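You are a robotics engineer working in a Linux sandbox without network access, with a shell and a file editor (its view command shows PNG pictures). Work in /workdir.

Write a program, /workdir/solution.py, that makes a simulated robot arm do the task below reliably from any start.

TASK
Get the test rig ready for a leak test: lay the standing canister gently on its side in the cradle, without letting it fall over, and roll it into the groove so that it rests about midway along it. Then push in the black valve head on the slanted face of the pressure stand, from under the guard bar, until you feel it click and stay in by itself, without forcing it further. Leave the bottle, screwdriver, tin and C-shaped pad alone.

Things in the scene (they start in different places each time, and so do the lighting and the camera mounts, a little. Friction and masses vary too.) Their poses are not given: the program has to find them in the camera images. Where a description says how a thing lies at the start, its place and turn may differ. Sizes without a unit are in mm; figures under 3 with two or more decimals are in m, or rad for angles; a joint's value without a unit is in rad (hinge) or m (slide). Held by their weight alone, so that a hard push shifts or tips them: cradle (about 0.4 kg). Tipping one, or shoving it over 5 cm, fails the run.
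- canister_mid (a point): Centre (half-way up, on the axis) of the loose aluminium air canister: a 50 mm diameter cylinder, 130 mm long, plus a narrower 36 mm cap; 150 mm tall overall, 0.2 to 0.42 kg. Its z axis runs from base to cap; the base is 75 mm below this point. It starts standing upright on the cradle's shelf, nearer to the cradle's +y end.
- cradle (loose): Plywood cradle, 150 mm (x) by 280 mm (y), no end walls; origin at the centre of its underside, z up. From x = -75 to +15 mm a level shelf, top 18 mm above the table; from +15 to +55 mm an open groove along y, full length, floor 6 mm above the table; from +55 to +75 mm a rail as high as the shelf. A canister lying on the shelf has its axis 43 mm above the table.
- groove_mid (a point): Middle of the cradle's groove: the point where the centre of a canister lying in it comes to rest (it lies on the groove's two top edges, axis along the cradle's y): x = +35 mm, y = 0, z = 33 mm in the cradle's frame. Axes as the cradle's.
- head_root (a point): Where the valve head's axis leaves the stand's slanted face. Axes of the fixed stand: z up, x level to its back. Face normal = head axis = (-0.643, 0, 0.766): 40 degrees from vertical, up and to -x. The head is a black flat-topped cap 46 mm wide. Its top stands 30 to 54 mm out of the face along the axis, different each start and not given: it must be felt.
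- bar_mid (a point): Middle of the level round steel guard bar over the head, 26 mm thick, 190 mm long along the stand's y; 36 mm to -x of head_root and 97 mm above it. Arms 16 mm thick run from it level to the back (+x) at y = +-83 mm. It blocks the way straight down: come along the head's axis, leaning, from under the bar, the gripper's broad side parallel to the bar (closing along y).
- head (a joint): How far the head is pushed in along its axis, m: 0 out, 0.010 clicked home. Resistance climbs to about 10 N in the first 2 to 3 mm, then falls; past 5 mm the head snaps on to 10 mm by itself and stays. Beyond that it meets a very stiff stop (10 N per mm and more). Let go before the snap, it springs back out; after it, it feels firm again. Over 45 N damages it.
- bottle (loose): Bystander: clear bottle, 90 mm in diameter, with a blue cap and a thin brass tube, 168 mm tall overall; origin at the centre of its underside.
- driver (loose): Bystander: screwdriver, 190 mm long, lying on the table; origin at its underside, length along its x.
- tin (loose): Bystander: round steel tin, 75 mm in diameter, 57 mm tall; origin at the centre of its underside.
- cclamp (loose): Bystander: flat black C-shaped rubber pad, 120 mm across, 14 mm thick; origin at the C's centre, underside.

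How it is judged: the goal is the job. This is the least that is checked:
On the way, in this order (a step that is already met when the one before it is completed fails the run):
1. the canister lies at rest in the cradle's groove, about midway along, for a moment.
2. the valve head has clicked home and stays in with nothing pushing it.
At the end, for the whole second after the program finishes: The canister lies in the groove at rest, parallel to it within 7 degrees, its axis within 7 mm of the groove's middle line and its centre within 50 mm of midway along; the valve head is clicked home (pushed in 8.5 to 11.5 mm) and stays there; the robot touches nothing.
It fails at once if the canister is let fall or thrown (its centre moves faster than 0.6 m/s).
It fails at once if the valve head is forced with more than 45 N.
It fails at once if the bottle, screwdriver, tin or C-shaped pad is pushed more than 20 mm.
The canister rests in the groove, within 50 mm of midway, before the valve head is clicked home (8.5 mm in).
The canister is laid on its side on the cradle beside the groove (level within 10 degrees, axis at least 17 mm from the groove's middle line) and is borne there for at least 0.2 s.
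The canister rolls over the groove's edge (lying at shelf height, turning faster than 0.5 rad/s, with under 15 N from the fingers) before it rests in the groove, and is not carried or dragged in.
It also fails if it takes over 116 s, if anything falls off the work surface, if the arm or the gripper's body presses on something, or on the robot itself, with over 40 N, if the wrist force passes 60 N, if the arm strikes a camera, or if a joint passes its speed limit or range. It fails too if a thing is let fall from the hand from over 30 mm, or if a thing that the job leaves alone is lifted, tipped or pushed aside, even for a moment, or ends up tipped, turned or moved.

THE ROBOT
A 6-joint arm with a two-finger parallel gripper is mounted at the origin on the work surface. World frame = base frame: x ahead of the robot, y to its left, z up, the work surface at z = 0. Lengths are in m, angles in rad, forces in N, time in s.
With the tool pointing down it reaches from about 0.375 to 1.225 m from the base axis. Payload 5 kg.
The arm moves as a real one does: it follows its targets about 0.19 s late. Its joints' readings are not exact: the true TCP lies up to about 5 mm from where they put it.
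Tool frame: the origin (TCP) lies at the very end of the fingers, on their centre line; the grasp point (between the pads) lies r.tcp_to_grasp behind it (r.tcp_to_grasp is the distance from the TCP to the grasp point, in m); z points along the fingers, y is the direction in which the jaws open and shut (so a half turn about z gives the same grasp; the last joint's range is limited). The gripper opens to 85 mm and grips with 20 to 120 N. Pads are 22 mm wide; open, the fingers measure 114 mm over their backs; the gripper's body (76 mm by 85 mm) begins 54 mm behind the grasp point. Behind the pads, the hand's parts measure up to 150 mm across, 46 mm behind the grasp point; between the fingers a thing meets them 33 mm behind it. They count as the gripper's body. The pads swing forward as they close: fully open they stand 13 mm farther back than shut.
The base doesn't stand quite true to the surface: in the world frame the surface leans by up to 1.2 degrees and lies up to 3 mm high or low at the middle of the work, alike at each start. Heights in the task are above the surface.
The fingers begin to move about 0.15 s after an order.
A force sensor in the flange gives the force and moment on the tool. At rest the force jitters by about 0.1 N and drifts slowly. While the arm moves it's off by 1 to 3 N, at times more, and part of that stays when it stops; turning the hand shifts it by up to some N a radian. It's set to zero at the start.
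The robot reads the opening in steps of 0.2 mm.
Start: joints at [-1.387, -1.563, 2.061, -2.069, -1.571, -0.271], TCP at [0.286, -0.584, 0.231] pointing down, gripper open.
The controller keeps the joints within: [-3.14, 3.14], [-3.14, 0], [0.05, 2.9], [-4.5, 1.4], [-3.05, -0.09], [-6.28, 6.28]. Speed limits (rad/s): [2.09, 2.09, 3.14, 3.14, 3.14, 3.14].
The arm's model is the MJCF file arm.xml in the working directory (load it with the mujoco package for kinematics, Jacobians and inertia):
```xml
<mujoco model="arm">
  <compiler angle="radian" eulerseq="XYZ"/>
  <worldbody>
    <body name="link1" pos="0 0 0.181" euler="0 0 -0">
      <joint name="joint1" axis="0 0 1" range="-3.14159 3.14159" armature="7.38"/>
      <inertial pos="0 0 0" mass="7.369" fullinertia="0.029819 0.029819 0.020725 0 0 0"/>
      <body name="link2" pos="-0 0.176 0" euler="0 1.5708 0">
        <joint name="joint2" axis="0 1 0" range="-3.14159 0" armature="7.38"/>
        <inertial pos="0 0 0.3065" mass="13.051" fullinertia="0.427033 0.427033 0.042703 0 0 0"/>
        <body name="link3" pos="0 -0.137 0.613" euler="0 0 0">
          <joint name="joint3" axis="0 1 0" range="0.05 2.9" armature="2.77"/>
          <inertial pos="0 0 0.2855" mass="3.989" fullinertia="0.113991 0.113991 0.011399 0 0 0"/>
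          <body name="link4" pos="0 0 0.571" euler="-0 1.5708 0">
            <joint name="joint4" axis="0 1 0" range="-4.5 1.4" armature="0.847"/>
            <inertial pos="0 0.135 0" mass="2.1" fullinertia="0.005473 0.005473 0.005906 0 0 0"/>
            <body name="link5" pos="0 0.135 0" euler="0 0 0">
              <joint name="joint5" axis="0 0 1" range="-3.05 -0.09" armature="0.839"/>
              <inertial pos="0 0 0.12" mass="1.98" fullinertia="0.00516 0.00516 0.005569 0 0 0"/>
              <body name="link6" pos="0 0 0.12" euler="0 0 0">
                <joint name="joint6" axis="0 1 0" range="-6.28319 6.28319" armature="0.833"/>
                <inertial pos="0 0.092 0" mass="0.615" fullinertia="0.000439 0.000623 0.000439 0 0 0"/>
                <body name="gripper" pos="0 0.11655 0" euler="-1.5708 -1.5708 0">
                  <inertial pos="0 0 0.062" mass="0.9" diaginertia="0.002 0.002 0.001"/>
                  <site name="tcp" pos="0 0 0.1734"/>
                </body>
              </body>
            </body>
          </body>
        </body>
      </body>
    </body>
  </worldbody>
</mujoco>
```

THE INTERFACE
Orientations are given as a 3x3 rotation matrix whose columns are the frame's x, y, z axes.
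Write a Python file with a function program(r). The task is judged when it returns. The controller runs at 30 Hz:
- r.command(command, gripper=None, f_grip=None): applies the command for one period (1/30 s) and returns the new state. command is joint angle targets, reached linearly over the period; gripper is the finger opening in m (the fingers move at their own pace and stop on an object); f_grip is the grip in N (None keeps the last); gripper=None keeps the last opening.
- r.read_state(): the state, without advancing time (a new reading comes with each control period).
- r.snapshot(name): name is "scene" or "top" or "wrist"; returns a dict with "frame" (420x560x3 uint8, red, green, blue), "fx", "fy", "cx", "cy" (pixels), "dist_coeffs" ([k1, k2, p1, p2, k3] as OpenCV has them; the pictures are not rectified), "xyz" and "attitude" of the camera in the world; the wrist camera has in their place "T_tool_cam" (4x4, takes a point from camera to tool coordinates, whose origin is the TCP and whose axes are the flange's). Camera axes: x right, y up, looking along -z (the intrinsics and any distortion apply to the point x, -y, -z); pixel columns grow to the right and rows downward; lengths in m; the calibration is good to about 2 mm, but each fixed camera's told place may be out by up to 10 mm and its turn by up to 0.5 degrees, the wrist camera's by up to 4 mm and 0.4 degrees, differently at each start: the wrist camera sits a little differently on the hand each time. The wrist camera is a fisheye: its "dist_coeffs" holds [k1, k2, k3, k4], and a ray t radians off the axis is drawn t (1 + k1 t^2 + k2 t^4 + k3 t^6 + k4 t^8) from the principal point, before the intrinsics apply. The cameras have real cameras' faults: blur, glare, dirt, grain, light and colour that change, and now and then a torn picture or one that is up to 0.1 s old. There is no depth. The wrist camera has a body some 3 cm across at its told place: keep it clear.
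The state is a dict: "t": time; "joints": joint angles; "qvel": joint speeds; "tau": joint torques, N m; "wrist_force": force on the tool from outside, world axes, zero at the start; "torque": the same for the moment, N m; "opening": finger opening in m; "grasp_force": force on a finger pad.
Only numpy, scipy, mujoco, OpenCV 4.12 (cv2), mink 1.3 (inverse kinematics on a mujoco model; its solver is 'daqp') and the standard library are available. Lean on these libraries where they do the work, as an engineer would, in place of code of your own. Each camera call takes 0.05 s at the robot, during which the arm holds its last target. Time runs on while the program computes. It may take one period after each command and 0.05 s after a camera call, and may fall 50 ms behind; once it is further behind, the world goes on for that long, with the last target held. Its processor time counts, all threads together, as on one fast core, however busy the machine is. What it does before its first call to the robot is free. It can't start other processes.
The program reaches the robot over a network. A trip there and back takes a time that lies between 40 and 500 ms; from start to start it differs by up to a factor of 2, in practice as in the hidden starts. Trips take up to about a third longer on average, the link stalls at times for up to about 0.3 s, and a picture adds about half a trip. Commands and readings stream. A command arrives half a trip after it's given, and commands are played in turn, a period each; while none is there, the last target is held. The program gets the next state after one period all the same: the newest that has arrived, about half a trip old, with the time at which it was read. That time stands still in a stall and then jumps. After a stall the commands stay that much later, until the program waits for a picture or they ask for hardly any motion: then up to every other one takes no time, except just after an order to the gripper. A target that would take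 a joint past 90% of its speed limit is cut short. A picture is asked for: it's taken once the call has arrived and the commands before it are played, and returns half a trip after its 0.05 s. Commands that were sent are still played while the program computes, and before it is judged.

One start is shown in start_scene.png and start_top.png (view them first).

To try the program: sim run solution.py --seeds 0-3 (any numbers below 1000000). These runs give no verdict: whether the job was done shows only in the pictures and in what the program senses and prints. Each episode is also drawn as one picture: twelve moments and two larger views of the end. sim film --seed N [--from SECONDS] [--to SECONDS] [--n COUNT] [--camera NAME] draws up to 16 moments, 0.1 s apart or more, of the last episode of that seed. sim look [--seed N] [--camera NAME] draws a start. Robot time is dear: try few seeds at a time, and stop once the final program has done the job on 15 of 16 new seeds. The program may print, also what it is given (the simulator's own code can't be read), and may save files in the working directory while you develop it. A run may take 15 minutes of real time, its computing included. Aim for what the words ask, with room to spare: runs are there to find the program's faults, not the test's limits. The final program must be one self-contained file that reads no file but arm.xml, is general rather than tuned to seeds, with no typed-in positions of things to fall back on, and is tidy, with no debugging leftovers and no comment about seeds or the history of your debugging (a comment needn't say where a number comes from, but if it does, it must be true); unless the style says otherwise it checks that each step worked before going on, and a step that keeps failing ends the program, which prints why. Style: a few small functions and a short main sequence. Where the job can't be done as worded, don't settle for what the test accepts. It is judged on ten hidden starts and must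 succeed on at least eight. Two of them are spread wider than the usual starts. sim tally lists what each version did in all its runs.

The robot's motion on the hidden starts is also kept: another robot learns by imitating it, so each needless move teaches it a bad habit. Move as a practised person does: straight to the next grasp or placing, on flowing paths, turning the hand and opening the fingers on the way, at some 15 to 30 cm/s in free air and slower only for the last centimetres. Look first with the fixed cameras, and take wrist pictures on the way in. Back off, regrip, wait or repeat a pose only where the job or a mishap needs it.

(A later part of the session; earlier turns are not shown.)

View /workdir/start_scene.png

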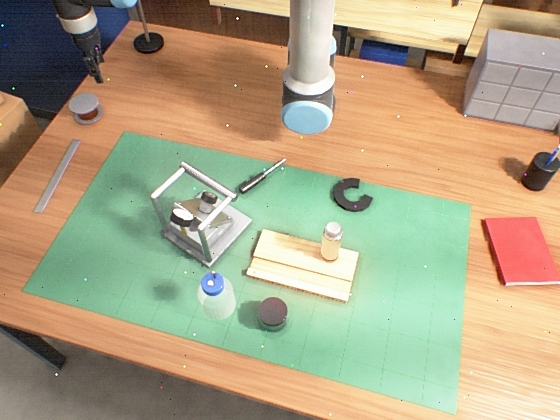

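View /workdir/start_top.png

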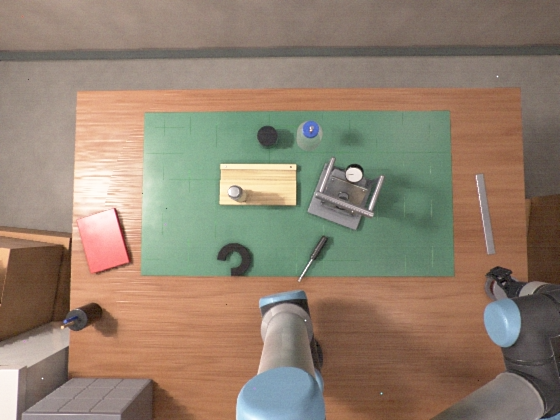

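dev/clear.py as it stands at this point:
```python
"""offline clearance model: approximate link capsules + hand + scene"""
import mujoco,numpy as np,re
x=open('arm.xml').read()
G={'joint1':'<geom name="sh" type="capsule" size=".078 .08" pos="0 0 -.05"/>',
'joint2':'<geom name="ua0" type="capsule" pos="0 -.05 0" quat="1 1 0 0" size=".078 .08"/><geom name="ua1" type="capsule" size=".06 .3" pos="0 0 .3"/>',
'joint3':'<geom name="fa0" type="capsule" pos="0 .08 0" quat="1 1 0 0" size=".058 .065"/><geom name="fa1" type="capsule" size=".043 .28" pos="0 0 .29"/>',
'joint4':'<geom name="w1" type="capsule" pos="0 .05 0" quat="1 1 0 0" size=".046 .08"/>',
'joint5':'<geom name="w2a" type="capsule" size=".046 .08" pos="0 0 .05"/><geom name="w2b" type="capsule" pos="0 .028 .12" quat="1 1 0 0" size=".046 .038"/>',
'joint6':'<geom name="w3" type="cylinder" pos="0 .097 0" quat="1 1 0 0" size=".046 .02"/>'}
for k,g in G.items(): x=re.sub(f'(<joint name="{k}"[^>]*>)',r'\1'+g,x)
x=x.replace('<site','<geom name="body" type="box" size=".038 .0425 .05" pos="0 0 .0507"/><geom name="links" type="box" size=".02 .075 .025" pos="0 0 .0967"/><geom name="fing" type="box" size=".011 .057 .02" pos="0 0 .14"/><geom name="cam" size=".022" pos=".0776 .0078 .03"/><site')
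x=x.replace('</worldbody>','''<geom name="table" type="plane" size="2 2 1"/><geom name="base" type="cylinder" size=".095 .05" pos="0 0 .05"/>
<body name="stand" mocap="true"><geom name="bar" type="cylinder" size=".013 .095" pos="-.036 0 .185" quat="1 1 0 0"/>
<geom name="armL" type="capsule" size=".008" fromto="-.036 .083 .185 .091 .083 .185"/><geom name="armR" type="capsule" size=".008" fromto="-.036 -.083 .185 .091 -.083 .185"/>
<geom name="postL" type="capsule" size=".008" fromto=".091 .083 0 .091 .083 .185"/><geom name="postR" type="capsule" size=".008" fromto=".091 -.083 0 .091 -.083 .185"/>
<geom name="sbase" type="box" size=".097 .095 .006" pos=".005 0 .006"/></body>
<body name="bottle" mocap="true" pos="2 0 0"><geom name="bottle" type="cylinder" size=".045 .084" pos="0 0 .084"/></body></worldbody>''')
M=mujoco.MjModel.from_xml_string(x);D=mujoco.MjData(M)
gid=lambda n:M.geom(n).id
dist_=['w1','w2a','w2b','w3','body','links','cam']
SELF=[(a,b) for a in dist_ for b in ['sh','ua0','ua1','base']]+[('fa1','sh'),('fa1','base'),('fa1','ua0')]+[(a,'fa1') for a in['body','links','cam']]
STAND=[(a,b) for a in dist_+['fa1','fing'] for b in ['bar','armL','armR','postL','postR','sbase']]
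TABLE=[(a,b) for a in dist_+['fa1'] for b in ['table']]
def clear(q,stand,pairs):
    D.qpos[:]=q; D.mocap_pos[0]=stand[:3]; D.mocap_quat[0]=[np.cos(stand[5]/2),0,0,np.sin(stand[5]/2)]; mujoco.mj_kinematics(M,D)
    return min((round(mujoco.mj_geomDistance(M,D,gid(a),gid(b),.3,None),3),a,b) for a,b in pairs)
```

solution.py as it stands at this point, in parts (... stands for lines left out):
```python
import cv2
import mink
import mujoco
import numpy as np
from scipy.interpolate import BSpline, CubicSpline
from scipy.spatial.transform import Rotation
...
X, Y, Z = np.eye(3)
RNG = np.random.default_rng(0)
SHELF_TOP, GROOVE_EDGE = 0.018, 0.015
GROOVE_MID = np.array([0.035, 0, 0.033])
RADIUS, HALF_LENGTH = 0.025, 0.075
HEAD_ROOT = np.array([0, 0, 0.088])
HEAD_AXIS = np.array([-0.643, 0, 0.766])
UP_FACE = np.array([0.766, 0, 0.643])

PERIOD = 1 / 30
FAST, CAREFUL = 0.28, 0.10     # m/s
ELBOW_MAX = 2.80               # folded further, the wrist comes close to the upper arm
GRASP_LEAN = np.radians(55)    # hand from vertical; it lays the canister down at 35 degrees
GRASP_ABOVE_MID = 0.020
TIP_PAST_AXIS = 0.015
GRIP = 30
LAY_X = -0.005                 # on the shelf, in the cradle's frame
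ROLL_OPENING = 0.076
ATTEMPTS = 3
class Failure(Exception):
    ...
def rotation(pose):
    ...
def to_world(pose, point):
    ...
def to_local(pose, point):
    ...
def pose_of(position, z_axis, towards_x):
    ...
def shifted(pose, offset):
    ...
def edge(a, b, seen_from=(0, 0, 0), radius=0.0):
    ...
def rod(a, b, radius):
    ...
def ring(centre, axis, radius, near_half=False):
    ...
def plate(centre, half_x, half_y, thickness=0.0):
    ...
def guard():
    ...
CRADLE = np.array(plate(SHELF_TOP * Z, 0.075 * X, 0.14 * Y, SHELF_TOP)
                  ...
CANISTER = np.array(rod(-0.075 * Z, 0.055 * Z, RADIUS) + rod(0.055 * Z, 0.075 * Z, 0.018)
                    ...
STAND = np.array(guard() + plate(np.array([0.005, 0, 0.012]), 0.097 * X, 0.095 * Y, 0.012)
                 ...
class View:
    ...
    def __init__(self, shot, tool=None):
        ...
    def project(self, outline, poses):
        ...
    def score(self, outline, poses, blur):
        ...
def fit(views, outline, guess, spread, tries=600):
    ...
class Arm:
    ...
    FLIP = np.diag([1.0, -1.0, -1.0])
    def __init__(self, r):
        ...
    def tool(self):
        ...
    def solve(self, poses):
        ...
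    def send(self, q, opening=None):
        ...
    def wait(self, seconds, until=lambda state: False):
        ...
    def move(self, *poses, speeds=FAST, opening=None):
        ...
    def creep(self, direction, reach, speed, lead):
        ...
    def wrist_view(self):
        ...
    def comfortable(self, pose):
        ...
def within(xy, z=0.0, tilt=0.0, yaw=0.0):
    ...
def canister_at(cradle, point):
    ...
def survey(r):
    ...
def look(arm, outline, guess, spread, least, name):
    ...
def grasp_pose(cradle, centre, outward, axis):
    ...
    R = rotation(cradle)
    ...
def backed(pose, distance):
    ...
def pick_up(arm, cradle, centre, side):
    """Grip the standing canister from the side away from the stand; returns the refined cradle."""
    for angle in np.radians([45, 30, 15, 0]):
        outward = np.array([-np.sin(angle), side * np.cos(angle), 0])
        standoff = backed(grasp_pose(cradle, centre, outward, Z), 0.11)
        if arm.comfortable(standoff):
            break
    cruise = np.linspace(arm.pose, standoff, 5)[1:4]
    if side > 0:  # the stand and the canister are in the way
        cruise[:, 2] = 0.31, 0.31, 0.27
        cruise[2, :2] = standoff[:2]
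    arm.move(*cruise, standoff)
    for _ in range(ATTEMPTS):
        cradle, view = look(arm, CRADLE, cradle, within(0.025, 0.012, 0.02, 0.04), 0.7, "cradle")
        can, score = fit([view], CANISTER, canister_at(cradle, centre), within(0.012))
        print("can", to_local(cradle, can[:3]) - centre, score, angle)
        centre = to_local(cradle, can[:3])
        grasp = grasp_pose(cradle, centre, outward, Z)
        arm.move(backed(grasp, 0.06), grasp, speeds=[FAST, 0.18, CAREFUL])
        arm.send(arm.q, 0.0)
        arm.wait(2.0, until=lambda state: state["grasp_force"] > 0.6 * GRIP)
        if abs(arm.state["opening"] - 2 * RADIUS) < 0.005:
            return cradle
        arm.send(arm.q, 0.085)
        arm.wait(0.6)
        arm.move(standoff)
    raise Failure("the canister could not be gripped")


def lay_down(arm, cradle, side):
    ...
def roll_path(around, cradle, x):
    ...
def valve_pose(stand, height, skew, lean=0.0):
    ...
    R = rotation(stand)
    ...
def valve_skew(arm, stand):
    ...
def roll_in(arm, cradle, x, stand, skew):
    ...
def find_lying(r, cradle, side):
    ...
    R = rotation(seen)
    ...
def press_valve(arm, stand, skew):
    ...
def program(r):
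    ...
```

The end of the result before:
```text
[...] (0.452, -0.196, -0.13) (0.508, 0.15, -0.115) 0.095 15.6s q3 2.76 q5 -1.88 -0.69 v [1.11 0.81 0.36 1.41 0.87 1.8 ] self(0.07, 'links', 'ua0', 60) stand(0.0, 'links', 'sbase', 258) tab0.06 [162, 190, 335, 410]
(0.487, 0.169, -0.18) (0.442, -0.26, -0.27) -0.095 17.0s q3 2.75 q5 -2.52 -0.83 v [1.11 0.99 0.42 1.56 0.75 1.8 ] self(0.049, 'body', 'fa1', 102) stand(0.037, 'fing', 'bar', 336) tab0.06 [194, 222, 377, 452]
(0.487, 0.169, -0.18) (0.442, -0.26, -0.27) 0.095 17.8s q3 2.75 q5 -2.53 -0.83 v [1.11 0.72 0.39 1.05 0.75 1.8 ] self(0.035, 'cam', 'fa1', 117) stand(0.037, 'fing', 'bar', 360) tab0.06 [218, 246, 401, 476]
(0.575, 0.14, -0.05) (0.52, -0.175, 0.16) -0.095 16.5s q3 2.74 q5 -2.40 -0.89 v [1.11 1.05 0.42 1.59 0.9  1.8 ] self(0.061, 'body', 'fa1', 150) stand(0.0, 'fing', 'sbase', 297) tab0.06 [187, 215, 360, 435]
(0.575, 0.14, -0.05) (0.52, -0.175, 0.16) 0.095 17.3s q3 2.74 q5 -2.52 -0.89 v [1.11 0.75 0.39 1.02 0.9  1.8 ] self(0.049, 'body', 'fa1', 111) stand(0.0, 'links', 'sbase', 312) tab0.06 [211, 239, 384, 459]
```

```bash
cd /workdir; sed -i 's/np.radians(55)    # hand from vertical; it lays the canister down at 35/np.radians(50)    # hand from vertical; it lays the canister down at 40/; s/radians(\[45, 30, 15, 0\])/radians([55, 40, 25, 10])/' solution.py
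sed -i 's/return min((round(mujoco.mj_geomDistance(M,D,gid(a),gid(b),.3,None),3),a,b) for a,b in pairs)/return min((round(mujoco.mj_geomDistance(M,D,gid(a),gid(b),.3,None) or 9,3),a,b) for a,b in pairs)/' dev/clear.py
python dev/offline.py | cut -c1-230 | sed 's/v \[[^]]*\]//'
cat > dev/mk.sh <<'E'
#!/bin/sh
# solution + recorder, for development runs
cat solution.py > dev/rec.py
cat >> dev/rec.py <<'F'

_program = program
def program(r):
    import pickle
    class Rec:
        log, shots, tcp_to_grasp = [], [], r.tcp_to_grasp
        def read_state(s): return r.read_state()
        def command(s, q, g=None, f=None):
            st = r.command(q, g, f); s.log.append((q, g, st)); return st
        def snapshot(s, n):
            d = r.snapshot(n); s.shots.append((n, d, r.read_state(), len(s.log))); return d
    rec = Rec()
    try: _program(rec)
    finally:
        name = 'data/r_%d.pkl' % (int(rec.shots[0][1]['frame'].astype(int).sum()) % 1000000)
        pickle.dump((rec.log, rec.shots), open(name, 'wb')); print('saved', name)
F
sim run dev/rec.py --seeds $1 > /tmp/out.txt
awk '/^seed [0-9]+:/{s=$2; sub(":","",s)} /saved/{system("mv " $2 " data/run" s ".pkl")}' /tmp/out.txt
grep -v saved /tmp/out.txt
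E
chmod +x dev/mk.sh; dev/mk.sh 17
```

```text
(0.556, 0.29, -0.2) (0.53, -0.165, 0) -0.095 17.2s q3 2.78 q5 -2.43 -0.95  self(0.056, 'body', 'fa1', 108) stand(0.047, 'fing', 'bar', 339) tab0.056 [199, 227, 382, 457]
(0.556, 0.29, -0.2) (0.53, -0.165, 0) 0.095 18.0s q3 2.78 q5 -2.44 -0.95  self(0.05, 'body', 'fa1', 129) stand(0.047, 'fing', 'bar', 363) tab0.056 [223, 251, 406, 481]
(0.56, -0.105, 0.18) (0.566, 0.23, -0.42) -0.095 15.3s q3 2.53 q5 -2.07 -0.74  self(0.094, 'body', 'fa1', 450) stand(0.036, 'fing', 'bar', 273) tab0.056 [153, 181, 324, 399]
(0.56, -0.105, 0.18) (0.566, 0.23, -0.42) 0.095 15.7s q3 2.68 q5 -2.07 -0.70  self(0.094, 'body', 'fa1', 462) stand(0.036, 'fing', 'bar', 285) tab0.056 [165, 193, 336, 411]
(0.583, 0.18, -0.16) (0.582, -0.1, -0.16) -0.095 16.2s q3 2.77 q5 -2.32 -1.22  self(0.064, 'body', 'fa1', 156) stand(0.049, 'fing', 'bar', 297) tab0.056 [188, 216, 352, 427]
(0.583, 0.18, -0.16) (0.582, -0.1, -0.16) 0.095 17.0s q3 2.77 q5 -2.43 -1.22  self(0.056, 'body', 'fa1', 117) stand(0.049, 'fing', 'bar', 321) tab0.056 [211, 239, 375, 450]
(0.55, -0.265, 0.03) (0.593, 0.122, -0.07) -0.095 15.0s q3 2.71 q5 -1.57 -0.75  self(0.103, 'w2a', 'ua0', 447) stand(0.048, 'fing', 'bar', 273) tab0.056 [143, 171, 317, 392]
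(0.55, -0.265, 0.03) (0.593, 0.122, -0.07) 0.095 15.3s q3 2.71 q5 -1.57 -0.71  self(0.103, 'w2a', 'ua0', 456) stand(0.048, 'fing', 'bar', 282) tab0.056 [152, 180, 326, 401]
(0.47, -0.145, -0.09) (0.488, 0.266, -0.19) -0.095 15.4s q3 2.67 q5 -1.97 -0.76  self(0.099, 'body', 'fa1', 318) stand(0.044, 'fing', 'bar', 276) tab0.056 [148, 176, 327, 402]
(0.47, -0.145, -0.09) (0.488, 0.266, -0.19) 0.095 15.8s q3 2.85 q5 -1.97 -0.70  self(0.033, 'w2a', 'ua1', 99) stand(0.044, 'fing', 'bar', 291) tab0.056 [162, 190, 341, 416]
(0.67, 0.143, -0.04) (0.55, -0.25, 0.12) -0.095 16.6s q3 2.63 q5 -2.24 -0.90  self(0.071, 'body', 'fa1', 180) stand(0.035, 'fing', 'bar', 315) tab0.056 [185, 213, 365, 440]
(0.67, 0.143, -0.04) (0.55, -0.25, 0.12) 0.095 17.4s q3 2.63 q5 -2.34 -0.90  self(0.065, 'body', 'fa1', 171) stand(0.035, 'fing', 'bar', 339) tab0.056 [207, 235, 387, 462]
(0.572, -0.255, -0.1) (0.438, 0.307, 0.14) -0.095 15.7s q3 2.78 q5 -1.75 -0.71  self(0.064, 'w2a', 'ua0', 468) stand(0.046, 'fing', 'bar', 285) tab0.056 [140, 168, 336, 411]
(0.572, -0.255, -0.1) (0.438, 0.307, 0.14) 0.095 16.1s q3 2.78 q5 -1.75 -0.70  self(0.064, 'w2a', 'ua0', 480) stand(0.046, 'fing', 'bar', 297) tab0.056 [152, 180, 348, 423]
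(0.545, 0.277, 0.11) (0.47, -0.11, 0.23) -0.095 17.2s q3 2.77 q5 -2.25 -0.86  self(0.068, 'body', 'fa1', 162) stand(0.034, 'fing', 'bar', 339) tab0.056 [196, 224, 382, 457]
(0.545, 0.277, 0.11) (0.47, -0.11, 0.23) 0.095 17.9s q3 2.77 q5 -2.40 -0.86  self(0.062, 'body', 'fa1', 126) stand(0.034, 'fing', 'bar', 360) tab0.056 [218, 246, 404, 479]
(0.535, -0.147, 0.11) (0.471, 0.304, 0.69) -0.095 15.2s q3 2.78 q5 -1.57 -0.75  self(0.063, 'w2a', 'ua0', 315) stand(0.045, 'fing', 'bar', 288) tab0.056 [148, 176, 322, 397]
(0.535, -0.147, 0.11) (0.471, 0.304, 0.69) 0.095 15.7s q3 2.78 q5 -1.57 -0.71  self(0.063, 'w2a', 'ua0', 330) stand(0.045, 'fing', 'bar', 303) tab0.056 [162, 190, 336, 411]
(0.497, 0.11, -0.14) (0.615, -0.26, -0.09) -0.095 16.2s q3 2.81 q5 -2.24 -1.04  self(0.049, 'w2a', 'ua0', 111) stand(0.051, 'fing', 'bar', 321) tab0.056 [185, 213, 353, 428]
(0.497, 0.11, -0.14) (0.615, -0.26, -0.09) 0.095 16.9s q3 2.60 q5 -2.42 -1.04  self(0.058, 'body', 'fa1', 108) stand(0.051, 'fing', 'bar', 339) tab0.056 [204, 232, 372, 447]
(0.51, 0.117, -0.18) (0.403, -0.258, -0.555) -0.095 16.8s q3 2.77 q5 -2.28 -0.74  self(0.066, 'body', 'fa1', 153) stand(0.026, 'fing', 'bar', 330) tab0.056 [185, 213, 370, 445]
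(0.51, 0.117, -0.18) (0.403, -0.258, -0.555) 0.095 17.4s q3 2.77 q5 -2.43 -0.74  self(0.056, 'body', 'fa1', 108) stand(0.026, 'fing', 'bar', 348) tab0.056 [204, 232, 389, 464]
(0.452, -0.196, -0.13) (0.508, 0.15, -0.115) -0.095 15.1s q3 2.76 q5 -1.88 -0.77  self(0.075, 'w2a', 'ua0', 447) stand(0.041, 'fing', 'bar', 279) tab0.056 [147, 175, 320, 395]
(0.452, -0.196, -0.13) (0.508, 0.15, -0.115) 0.095 15.5s q3 2.82 q5 -1.88 -0.71  self(0.042, 'links', 'ua0', 63) stand(0.042, 'fing', 'bar', 288) tab0.056 [158, 186, 331, 406]
(0.487, 0.169, -0.18) (0.442, -0.26, -0.27) -0.095 17.0s q3 2.75 q5 -2.37 -0.83  self(0.063, 'body', 'fa1', 159) stand(0.037, 'fing', 'bar', 336) tab0.056 [192, 220, 376, 451]
(0.487, 0.169, -0.18) (0.442, -0.26, -0.27) 0.095 17.6s q3 2.75 q5 -2.44 -0.83  self(0.051, 'body', 'fa1', 117) stand(0.037, 'fing', 'bar', 354) tab0.056 [211, 239, 395, 470]
(0.575, 0.14, -0.05) (0.52, -0.175, 0.16) -0.095 16.4s q3 2.74 q5 -2.24 -0.89  self(0.072, 'body', 'fa1', 150) stand(0.038, 'fing', 'bar', 303) tab0.056 [183, 211, 357, 432]
(0.575, 0.14, -0.05) (0.52, -0.175, 0.16) 0.095 17.1s q3 2.74 q5 -2.38 -0.89  self(0.063, 'body', 'fa1', 171) stand(0.038, 'fing', 'bar', 327) tab0.056 [205, 233, 379, 454]
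seed 17: ran (22.4 s, 1.46 s of it while the program computed)
  peaks (forces smoothed over 0.04 s; joint_speed as a share of its limit): {'wrist_N': 41.93, 'joint_speed': 0.57}
  printed:
    survey [ 0.5743  0.1407  0.      0.      0.     -0.0496] [ 0.5212 -0.1747  0.      0.      0.      0.1609] [-0.0419  0.0531  0.093 ] 2.2096642666175716 2.1392680234129324 1.356454837363183 1.0063755790908615
    look cradle [ 0.5773  0.1402  0.0042  0.0009  0.0138 -0.0579] [ 0.003  -0.0006  0.0042  0.0009  0.0138 -0.0084] 1.6848680679112265
    can [-0.0038 -0.0008 -0.0001] 1.2673063798384232 0.9599310885968813
    down -16.8 0.0
    down -14.2 0.0
    down -10.4 0.0
    down -8.5 0.0
    down -5.8 0.0
    down -4.2 0.0
    down -2.9 0.0
    down -2.0 0.0
    down -1.4 0.0
    down -0.9 0.0
    down -0.6 0.0
    down -0.3 0.0
    down -0.2 0.0
    down -0.1 0.0
    down 0.0 0.4
    down 0.1 0.5
    down 0.2 0.6
    down 0.4 0.7
    down 0.7 1.0
    down 1.0 0.6
    down 1.3 0.4
    down 1.6 0.4
    down 2.0 0.2
    down 2.3 0.3
    down 2.6 0.3
    down 2.8 0.3
    down 3.0 0.4
    down 3.2 0.4
    down 3.5 0.6
    down 3.7 0.6
    down 4.0 0.5
    down 4.3 -0.1
    down 4.6 0.1
    down 4.8 0.2
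    down 5.1 0.2
    down 5.4 0.6
    down 5.7 0.1
    down 6.0 0.3
    down 6.2 0.1
    down 6.5 0.4
    down 6.7 0.4
    down 6.9 0.0
    down 7.2 0.2
    down 7.5 0.2
    down 7.8 0.3
    down 8.0 0.3
    down 8.4 0.6
    down 8.6 0.1
    down 8.8 0.4
    down 9.1 0.3
    down 9.4 0.3
    down 9.7 5.2
    lying [-0.0335  0.0654  0.035 ] 1.871438843863351
    look stand [ 0.5268 -0.1827  0.0067 -0.001  -0.0165  0.1523] [ 0.0056 -0.008   0.0067 -0.001  -0.0165 -0.0086] 1.2803504467010498
    in -16.9 0.0
    in -13.6 0.0
    in -10.6 0.0
    in -8.1 0.0
    in -6.1 0.0
    in -4.8 0.0
    in -3.2 0.0
    in -2.3 0.0
    in -1.6 0.0
    in -1.1 0.0
    in -0.8 0.0
    in -0.6 0.0
    in -0.4 0.0
    in -0.2 0.0
    in 0.0 0.4
    in 0.3 0.1
    in 0.7 -0.2
    in 1.1 -0.1
    in 1.4 -0.1
    in 2.1 0.3
    in 2.5 0.4
    in 3.2 -0.0
    in 3.7 0.1
    in 4.2 -0.4
    in 4.6 -0.3
    in 5.0 -0.9
    in 5.3 -0.3
    in 5.9 -0.3
    in 6.3 -0.6
    in 6.6 -0.2
    in 7.2 -0.1
    in 7.7 -0.3
    in 8.2 -0.3
    in 8.7 -0.4
    in 9.2 -0.2
    in 9.6 -0.3
    in 10.1 0.0
    in 10.5 0.1
    in 10.9 0.3
    in 11.3 0.3
    in 11.9 0.1
    in 12.3 -0.0
    in 12.8 -0.1
    in 13.3 0.2
    in 13.8 0.5
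    in 14.2 0.6
    in 14.7 0.6
    in 15.0 0.3
    in 15.6 4.1
    in 16.0 6.5
    in 16.5 7.5
    in 16.9 8.1
    in 17.4 7.8
seed 17 drawn, picture: /workdir/pics/film_20_17.png
1 run
```

View /workdir/pics/film_20_17.png

```bash
cd /workdir; cat > dev/trace.py <<'E'
import sys,pickle,numpy as np,mujoco
M=mujoco.MjModel.from_xml_path('arm.xml');D=mujoco.MjData(M)
def fk(q):
    D.qpos[:]=q;mujoco.mj_kinematics(M,D);T=np.eye(4);T[:3,:3]=D.site_xmat.reshape(3,3);T[:3,3]=D.site_xpos[0];return T
if __name__=='__main__':
  np.set_printoptions(precision=1,suppress=True,linewidth=200,floatmode='fixed')
  log,shots=pickle.load(open(f'data/run{sys.argv[1]}.pkl','rb'))
  print([(n,round(st['t'],2)) for n,d,st,i in shots])
  a,b,k=float(sys.argv[2]),float(sys.argv[3]),int(sys.argv[4])
  for q,g,s in log[::k]:
    if a<=s['t']<=b: print(f"{s['t']:.2f}",fk(q)[:3,3]*1e3,fk(s['joints'])[:3,3]*1e3,s['wrist_force'],g,f"{s['opening']*1e3:.1f} {s['grasp_force']:.0f}")
E
python dev/trace.py 17 6.5 15 2;  python dev/trace.py 17 19.4 23 2
```

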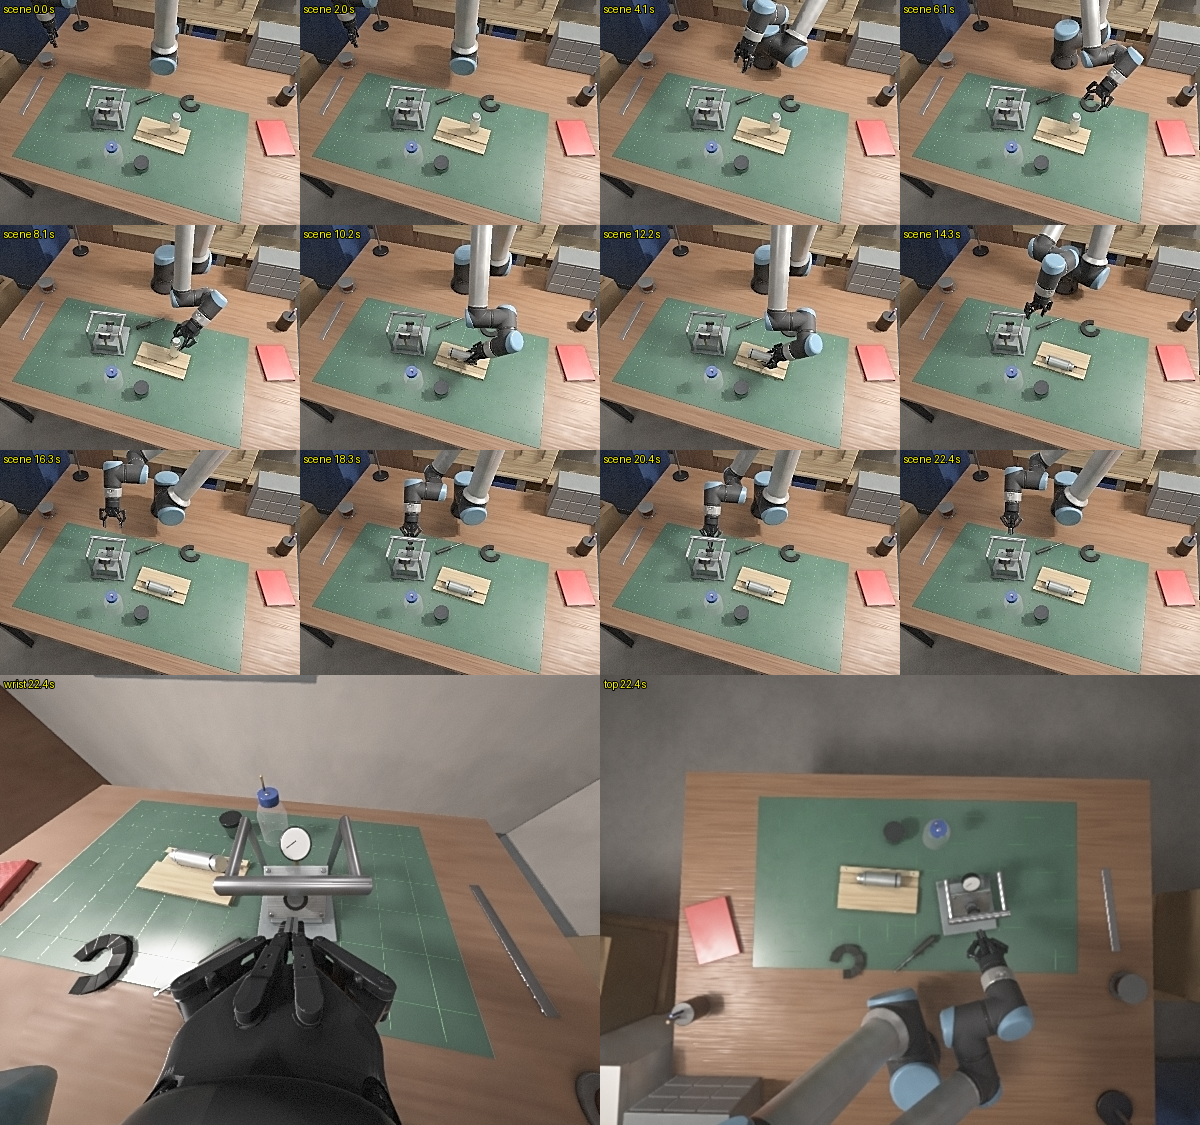

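```text
[('top', 0.21), ('scene', 0.53), ('wrist', 5.71), ('scene', 15.41), ('wrist', 16.06)]
6.56 [528.7 201.0 125.6] [485.3 235.0 167.5] [-0.4  0.2 -0.3] None 85.4 0
6.62 [534.0 196.8 120.0] [491.2 230.7 162.2] [-0.3 -0.3  0.6] None 85.4 0
6.69 [538.4 193.2 115.3] [498.3 225.4 155.7] [-1.5 -1.0 -1.0] None 85.4 0
6.76 [541.7 190.5 111.7] [505.8 219.7 148.7] [ 0.0 -1.7 -1.3] None 85.4 0
6.83 [543.8 188.8 109.4] [513.0 214.0 141.6] [-0.3 -0.7 -1.0] None 85.4 0
6.89 [544.8 188.0 108.3] [519.7 208.7 134.9] [-0.1 -1.2 -0.9] None 85.4 0
6.96 [545.1 187.8 108.0] [525.8 203.7 128.6] [ 1.3 -0.5 -1.5] None 85.4 0
7.03 [545.1 187.7 108.0] [531.2 199.3 123.0] [ 0.6 -1.1 -1.0] None 85.4 0
7.09 [545.1 187.7 108.0] [535.8 195.6 118.1] [-0.3 -0.9 -0.8] None 85.4 0
7.16 [545.1 187.7 108.0] [539.3 192.6 114.2] [ 0.3 -1.2 -1.3] None 85.4 0
7.22 [545.1 187.7 108.0] [541.6 190.7 111.8] [-0.0 -0.7 -0.3] None 85.4 0
7.29 [545.1 187.7 108.0] [543.4 189.2 109.8] [ 0.4 -0.4 -1.1] None 85.4 0
7.36 [545.1 187.7 108.0] [544.2 188.4 108.8] [ 0.2 -0.6 -1.0] None 85.4 0
7.42 [545.1 187.7 108.0] [544.7 188.1 108.4] [ 0.6 -0.7 -0.8] None 82.0 0
7.49 [545.1 187.7 108.0] [544.9 187.9 108.2] [ 0.4 -0.7 -0.7] None 73.1 0
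7.56 [545.1 187.7 108.0] [545.0 187.8 108.1] [ 0.4 -0.7 -0.8] None 64.0 0
7.62 [545.1 187.7 108.0] [545.0 187.8 108.0] [ 0.3 -0.8 -0.4] None 54.1 0
7.69 [545.1 187.8 108.0] [545.1 187.7 108.2] [-1.3 -1.5  2.5] None 48.9 35
7.76 [545.1 187.8 108.1] [545.1 187.7 108.2] [-1.6 -1.7  3.1] None 48.9 35
7.83 [545.3 187.6 109.2] [545.2 187.7 108.2] [-1.6 -1.5  3.2] None 48.9 35
7.89 [545.9 187.2 111.5] [545.2 187.7 108.2] [-1.5 -1.4  3.2] None 48.9 35
7.95 [547.0 186.3 115.0] [545.2 187.7 108.2] [-1.5 -1.4  3.2] None 48.9 35
8.03 [548.6 184.9 118.6] [545.2 187.7 108.2] [-1.0 -1.1  1.6] None 48.9 35
8.09 [550.3 182.9 121.4] [545.1 187.7 108.4] [ 0.3 -0.9 -3.7] None 48.9 35
8.16 [552.0 180.6 122.7] [545.2 187.5 109.2] [ 0.4 -0.9 -3.7] None 48.9 35
8.22 [553.7 178.3 122.6] [545.7 187.1 110.7] [-0.6 -0.7 -4.2] None 48.9 35
8.28 [555.3 176.0 121.6] [546.6 186.4 113.2] [-0.3 -1.1 -3.9] None 48.9 35
8.36 [557.0 173.7 119.9] [548.3 185.0 116.3] [-0.9 -1.4 -4.3] None 48.9 35
8.42 [558.7 171.5 117.7] [549.8 183.7 118.3] [-1.1 -1.9 -5.9] None 48.9 35
8.49 [560.4 169.2 114.9] [551.9 181.5 120.0] [-1.0 -0.5 -4.2] None 48.9 35
8.56 [562.1 167.0 111.6] [553.6 179.4 120.5] [-0.6 -2.1 -3.1] None 48.9 35
8.62 [563.7 164.8 107.7] [555.1 177.5 120.1] [-1.1 -2.4 -3.3] None 48.9 35
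8.69 [565.4 162.5 103.1] [557.0 175.0 118.8] [-0.8 -1.1 -3.8] None 48.9 35
8.76 [567.1 160.3  97.8] [558.6 172.7 117.0] [-2.2 -1.3 -3.0] None 48.9 35
8.82 [568.7 158.1  91.3] [560.2 170.5 114.5] [-1.5 -0.9 -2.6] None 48.9 35
8.89 [570.2 156.0  83.6] [561.9 168.2 111.5] [-2.1 -1.3 -1.0] None 48.9 35
8.96 [571.5 154.1  74.9] [563.5 165.9 107.9] [-2.2 -2.7 -1.8] None 48.9 35
9.03 [572.5 152.6  65.8] [565.1 163.7 103.6] [-1.0 -4.1 -1.5] None 48.9 35
9.09 [573.1 151.6  57.5] [566.7 161.5  98.5] [-1.5 -4.1 -1.9] None 48.9 35
9.16 [573.4 151.1  51.1] [568.3 159.3  92.4] [-0.9 -3.1 -0.7] None 48.9 35
9.22 [573.5 150.8  47.2] [569.8 157.2  85.3] [ 0.1 -2.5 -1.0] None 48.9 35
9.29 [573.5 150.8  45.3] [571.1 155.3  77.4] [ 0.4 -3.2 -1.4] None 48.9 35
9.36 [573.5 150.8  44.8] [572.1 153.7  69.2] [ 0.0 -3.4 -1.4] None 48.9 35
9.43 [573.5 150.8  44.7] [572.8 152.5  61.5] [-0.7 -4.2 -0.6] None 48.9 35
9.49 [573.5 150.8  44.7] [573.1 151.7  55.2] [ 0.1 -3.1 -1.6] None 48.9 35
9.56 [573.5 150.8  44.7] [573.2 151.2  50.6] [-0.1 -4.1 -1.5] None 48.9 35
9.62 [573.5 150.8  44.7] [573.2 151.0  47.7] [-0.7 -3.7 -2.2] None 48.9 35
9.69 [573.5 150.8  44.3] [573.2 150.9  46.1] [-0.1 -4.3 -1.4] None 48.9 35
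9.75 [573.5 150.8  43.5] [573.2 150.8  45.4] [-0.0 -3.2 -1.9] None 48.9 35
9.82 [573.5 150.8  42.7] [573.3 150.8  44.9] [-0.2 -3.5 -1.1] None 48.9 35
9.89 [573.4 150.8  41.9] [573.3 150.8  44.7] [-0.3 -3.7 -0.7] None 48.9 35
9.96 [573.4 150.8  41.7] [573.3 150.8  44.5] [-0.4 -3.5 -0.5] None 48.9 35
10.03 [573.4 150.8  41.4] [573.3 150.8  44.1] [-0.7 -3.3 -0.1] None 48.9 35
10.09 [573.4 150.8  40.8] [573.3 150.8  43.5] [-0.4 -3.4 -0.7] None 48.9 35
10.16 [573.4 150.8  40.1] [573.3 150.8  42.8] [-0.3 -3.4 -0.9] None 48.9 35
10.22 [573.4 150.8  39.5] [573.3 150.8  42.2] [-0.3 -3.0 -0.8] None 48.9 35
10.29 [573.4 150.8  38.9] [573.3 150.8  41.7] [-0.3 -3.1 -0.7] None 48.9 35
10.36 [573.4 150.8  38.5] [573.3 150.8  41.3] [-0.4 -3.5 -0.5] None 48.9 35
10.43 [573.4 150.8  38.0] [573.3 150.8  40.7] [-0.3 -3.4 -0.6] None 48.9 35
10.49 [573.4 150.8  37.5] [573.2 150.8  40.2] [-0.1 -3.8 -1.0] None 48.9 35
10.55 [573.4 150.8  36.9] [573.2 150.8  39.6] [ 0.2 -4.1 -0.9] None 48.9 35
10.62 [573.4 150.8  36.3] [573.2 150.8  39.0] [-0.2 -3.6 -1.0] None 48.9 35
10.69 [573.4 150.8  35.8] [573.2 150.8  38.5] [-0.4 -3.8 -1.0] None 48.9 35
10.76 [573.4 150.8  35.3] [573.2 150.8  38.0] [-0.1 -3.3 -0.7] None 48.9 35
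10.82 [573.3 150.8  34.8] [573.2 150.8  37.6] [-0.1 -3.3 -0.9] None 48.9 35
10.89 [573.3 150.8  34.2] [573.2 150.8  36.9] [-0.6 -3.8 -0.7] None 48.9 35
10.96 [573.3 150.8  33.7] [573.2 150.8  36.4] [-0.2 -3.6 -0.5] None 48.9 35
11.02 [573.3 150.8  33.1] [573.2 150.8  35.9] [ 0.1 -3.2 -0.7] None 48.9 35
11.09 [573.3 150.8  32.6] [573.2 150.8  35.3] [ 0.3 -2.8 -0.8] None 48.9 35
11.16 [573.3 150.8  32.3] [573.3 150.8  35.0] [-2.7 -2.5 10.6] 0.076 48.9 36
11.22 [573.3 150.8  32.3] [573.6 150.7  34.9] [-5.3 -2.6 19.6] None 48.9 36
11.29 [573.3 150.8  32.3] [573.9 150.7  34.7] [-6.9 -2.5 28.5] None 48.9 37
11.36 [573.3 150.8  32.3] [574.3 150.7  34.6] [-9.1 -2.4 37.4] None 48.9 38
11.43 [573.3 150.8  32.3] [574.6 150.7  34.6] [-10.3  -3.1  42.5] None 48.9 38
11.49 [573.3 150.8  32.3] [574.5 150.8  34.1] [-0.6 -3.4  1.8] None 52.5 0
11.56 [573.4 150.8  32.3] [573.5 150.8  32.8] [-0.3 -3.4  1.8] None 62.0 0
11.62 [573.7 150.8  32.2] [573.3 150.8  32.5] [-0.1 -3.6  1.4] None 71.3 0
11.69 [574.7 150.7  31.9] [573.3 150.8  32.4] [ 0.0 -3.3  1.6] None 75.9 0
11.76 [576.5 150.6  31.4] [573.3 150.8  32.4] [ 0.1 -3.3  1.7] None 75.9 0
11.82 [579.1 150.5  30.8] [573.3 150.8  32.3] [ 0.1 -3.4  1.6] None 75.9 0
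11.89 [582.2 150.3  30.4] [573.5 150.8  32.3] [ 0.3 -3.3  1.8] None 75.9 0
11.96 [585.5 150.1  30.1] [573.9 150.7  32.1] [-0.2 -3.0  2.1] None 75.9 0
12.03 [588.8 149.9  30.2] [574.8 150.7  31.9] [-0.5 -3.7  2.2] None 75.9 0
12.09 [592.1 149.7  30.4] [576.4 150.6  31.5] [-0.2 -3.6  2.2] None 75.9 0
12.16 [595.4 149.5  30.8] [578.6 150.5  31.0] [-0.2 -3.3  2.1] None 75.9 0
12.22 [598.7 149.3  31.3] [581.3 150.3  30.6] [-0.3 -3.8  1.6] None 75.9 0
12.29 [601.9 149.1  32.2] [584.3 150.2  30.4] [-0.5 -2.9  1.6] None 75.9 0
12.36 [605.1 148.9  33.5] [587.5 150.0  30.3] [-1.4 -3.0  1.2] None 75.9 0
12.42 [608.1 148.8  35.4] [590.3 149.8  30.4] [-2.1 -3.5  2.6] None 75.9 1
12.49 [610.7 148.6  38.4] [593.9 149.6  30.8] [-1.9 -3.2  2.5] None 75.9 1
12.56 [612.7 148.5  42.5] [597.2 149.4  31.3] [-2.2 -2.7  3.2] None 75.9 1
12.62 [614.0 148.4  48.0] [600.4 149.2  32.1] [-2.2 -3.4  2.8] None 75.9 1
12.69 [614.5 148.4  54.8] [603.6 149.0  33.4] [-1.6 -3.0  2.5] None 75.9 1
12.76 [614.5 148.3  63.1] [606.5 148.8  35.3] [-0.9 -3.3  2.4] None 75.9 0
12.82 [613.9 148.0  72.6] [609.1 148.7  38.0] [ 0.5 -3.3  0.8] None 75.9 0
12.89 [612.6 146.9  83.3] [611.2 148.6  41.8] [ 0.0 -3.2  1.0] None 75.9 0
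12.96 [610.4 144.4  94.8] [612.7 148.5  46.8] [-0.1 -3.2  1.0] None 75.9 0
13.02 [607.3 140.1 106.6] [613.5 148.4  52.3] [ 0.6 -3.7  1.0] None 75.9 0
13.09 [603.0 133.6 118.4] [613.8 148.3  60.8] [ 0.1 -2.8  1.0] None 75.9 0
13.16 [597.9 125.3 129.7] [613.5 147.8  69.8] [ 0.4 -3.2  1.4] None 75.9 0
13.22 [591.9 115.4 140.5] [612.5 146.6  79.8] [ 0.5 -2.8  1.2] None 75.9 0
13.29 [585.5 104.3 150.6] [610.7 144.2  90.7] [ 0.4 -2.3  1.1] None 75.9 0
13.36 [578.6  92.3 160.2] [607.8 140.2 102.1] [ 0.2 -2.7  0.3] None 75.9 0
13.43 [571.4  79.6 169.3] [604.2 134.4 113.7] [-0.7 -2.4  0.5] None 75.9 0
13.49 [563.9  66.4 177.8] [599.5 126.9 125.0] [ 0.0 -2.2  2.2] None 75.9 0
13.56 [556.2  52.6 185.9] [594.1 117.8 135.9] [ 0.1 -2.3  1.7] None 75.9 0
13.62 [548.4  38.5 193.5] [588.8 108.7 145.0] [-0.0 -3.4  1.2] None 75.9 0
13.69 [540.3  23.9 200.5] [581.4  95.9 156.1] [ 0.2 -3.5  2.0] None 75.9 0
13.76 [532.1   9.0 206.9] [574.5  83.6 165.4] [-0.4 -2.8  0.4] None 75.9 0
13.82 [523.7  -6.1 212.6] [567.1  70.6 174.2] [-1.3 -2.2  0.4] None 75.9 0
13.89 [515.2 -21.5 217.4] [559.6  57.0 182.4] [-1.1 -2.1 -0.0] None 75.9 0
13.95 [506.7 -36.8 221.4] [552.7  44.8 189.2] [-0.6 -2.7  0.3] None 75.9 0
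14.03 [498.3 -51.9 224.3] [543.7  28.6 197.3] [-0.5 -2.3  1.4] None 75.9 0
14.09 [490.3 -66.3 226.3] [535.5  13.8 203.8] [-0.1 -2.5  0.4] None 75.9 0
14.16 [482.6 -80.2 227.2] [527.1  -1.3 209.6] [ 0.1 -2.4  0.2] None 75.9 0
14.22 [475.2 -93.5 227.0] [518.6 -16.5 214.7] [-1.4 -2.4  1.0] None 75.9 0
14.29 [ 468.2 -106.4  225.9] [510.2 -31.6 218.8] [-1.0 -0.7  0.7] None 75.9 0
14.36 [ 461.3 -118.9  223.7] [501.8 -46.5 222.0] [-0.7 -2.0  1.5] None 75.9 0
14.43 [ 454.6 -131.1  220.5] [493.6 -60.9 224.2] [-2.2 -2.2  0.3] None 75.9 0
14.48 [ 448.0 -143.2  216.0] [486.8 -73.1 225.3] [-0.5 -2.5  0.9] None 75.9 0
14.56 [ 441.5 -155.2  210.2] [478.2 -88.2 225.6] [-0.7 -2.5 -0.2] None 75.9 0
14.62 [ 435.3 -166.8  203.5] [ 471.0 -101.2  224.7] [ 0.4 -1.7 -0.4] None 75.9 0
14.69 [ 429.9 -176.9  196.9] [ 464.0 -113.7  222.9] [-1.3 -1.6  0.2] None 75.9 0
14.76 [ 425.9 -184.3  191.8] [ 457.2 -126.0  219.9] [-1.5 -1.9 -0.3] None 75.9 0
14.79 [ 423.6 -188.6  188.6] [ 453.8 -132.1  218.0] [-1.6 -2.0 -0.7] None 75.9 0
14.79 [ 422.7 -190.3  187.2] [ 453.8 -132.1  218.0] [-1.6 -2.0 -0.7] None 75.9 0
14.96 [ 422.5 -190.7  186.9] [ 438.0 -161.2  204.6] [-2.1 -2.3 -0.4] None 75.9 0
[('top', 0.21), ('scene', 0.53), ('wrist', 5.71), ('scene', 15.41), ('wrist', 16.06)]
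19.42 [ 489.3 -188.1  116.8] [ 489.2 -188.1  117.0] [-1.0 -1.1 -0.4] None 0.0 0
19.48 [ 489.3 -188.1  116.8] [ 489.3 -188.1  116.9] [-0.8 -1.1 -0.8] None 0.0 0
19.55 [ 489.3 -188.1  116.8] [ 489.3 -188.1  116.9] [-0.9 -1.3 -0.7] None 0.0 0
19.62 [ 489.3 -188.1  116.8] [ 489.3 -188.1  116.8] [-0.9 -1.0 -0.7] None 0.0 0
19.68 [ 489.3 -188.1  116.8] [ 489.3 -188.1  116.8] [-1.0 -1.1 -0.6] None 0.0 0
19.75 [ 489.3 -188.1  116.8] [ 489.3 -188.1  116.8] [-0.9 -1.0 -0.6] None 0.0 0
19.82 [ 489.3 -188.1  116.8] [ 489.3 -188.1  116.8] [-0.9 -1.1 -0.6] None 0.0 0
19.88 [ 489.3 -188.1  116.8] [ 489.3 -188.1  116.8] [-1.0 -1.2 -0.9] None 0.0 0
19.95 [ 489.3 -188.1  116.8] [ 489.3 -188.1  116.8] [-0.9 -1.1 -0.8] None 0.0 0
20.01 [ 489.3 -188.1  116.9] [ 489.3 -188.1  116.8] [-0.9 -1.1 -0.7] None 0.0 0
20.08 [ 489.0 -188.2  117.2] [ 489.3 -188.1  116.8] [-1.1 -1.2 -0.7] None 0.0 0
20.15 [ 487.7 -188.4  118.7] [ 489.3 -188.1  116.8] [-1.1 -1.1 -0.6] None 0.0 0
20.22 [ 484.9 -188.9  122.1] [ 489.3 -188.1  116.8] [-1.0 -1.0 -0.6] None 0.0 0
20.27 [ 480.4 -189.7  127.3] [ 489.3 -188.1  116.8] [-1.0 -1.1 -0.4] None 0.0 0
20.35 [ 474.7 -190.7  134.1] [ 489.2 -188.1  117.0] [-0.6 -1.1 -0.7] None 0.0 0
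20.42 [ 468.3 -191.7  141.5] [ 488.6 -188.2  117.6] [-0.4 -1.5 -0.9] None 0.0 0
20.48 [ 461.8 -192.7  149.0] [ 487.5 -188.4  118.9] [ 0.2 -1.4 -1.2] None 0.0 0
20.54 [ 455.7 -193.5  156.1] [ 485.1 -188.9  121.7] [ 0.3 -1.4 -1.3] None 0.0 0
20.62 [ 450.5 -194.2  162.2] [ 480.8 -189.7  126.7] [-0.3 -1.1 -1.0] None 0.0 0
20.68 [ 446.8 -194.6  166.4] [ 476.6 -190.6  131.7] [-0.3 -0.9 -1.1] None 0.0 0
20.75 [ 444.8 -194.8  168.8] [ 470.3 -191.7  139.2] [ 0.4 -1.4 -1.0] None 0.0 0
20.82 [ 444.1 -194.9  169.6] [ 464.3 -192.8  146.1] [-0.5 -1.4 -0.5] None 0.0 0
20.88 [ 444.0 -194.9  169.7] [ 458.6 -193.6  152.9] [-0.1 -1.7 -0.2] None 0.0 0
```

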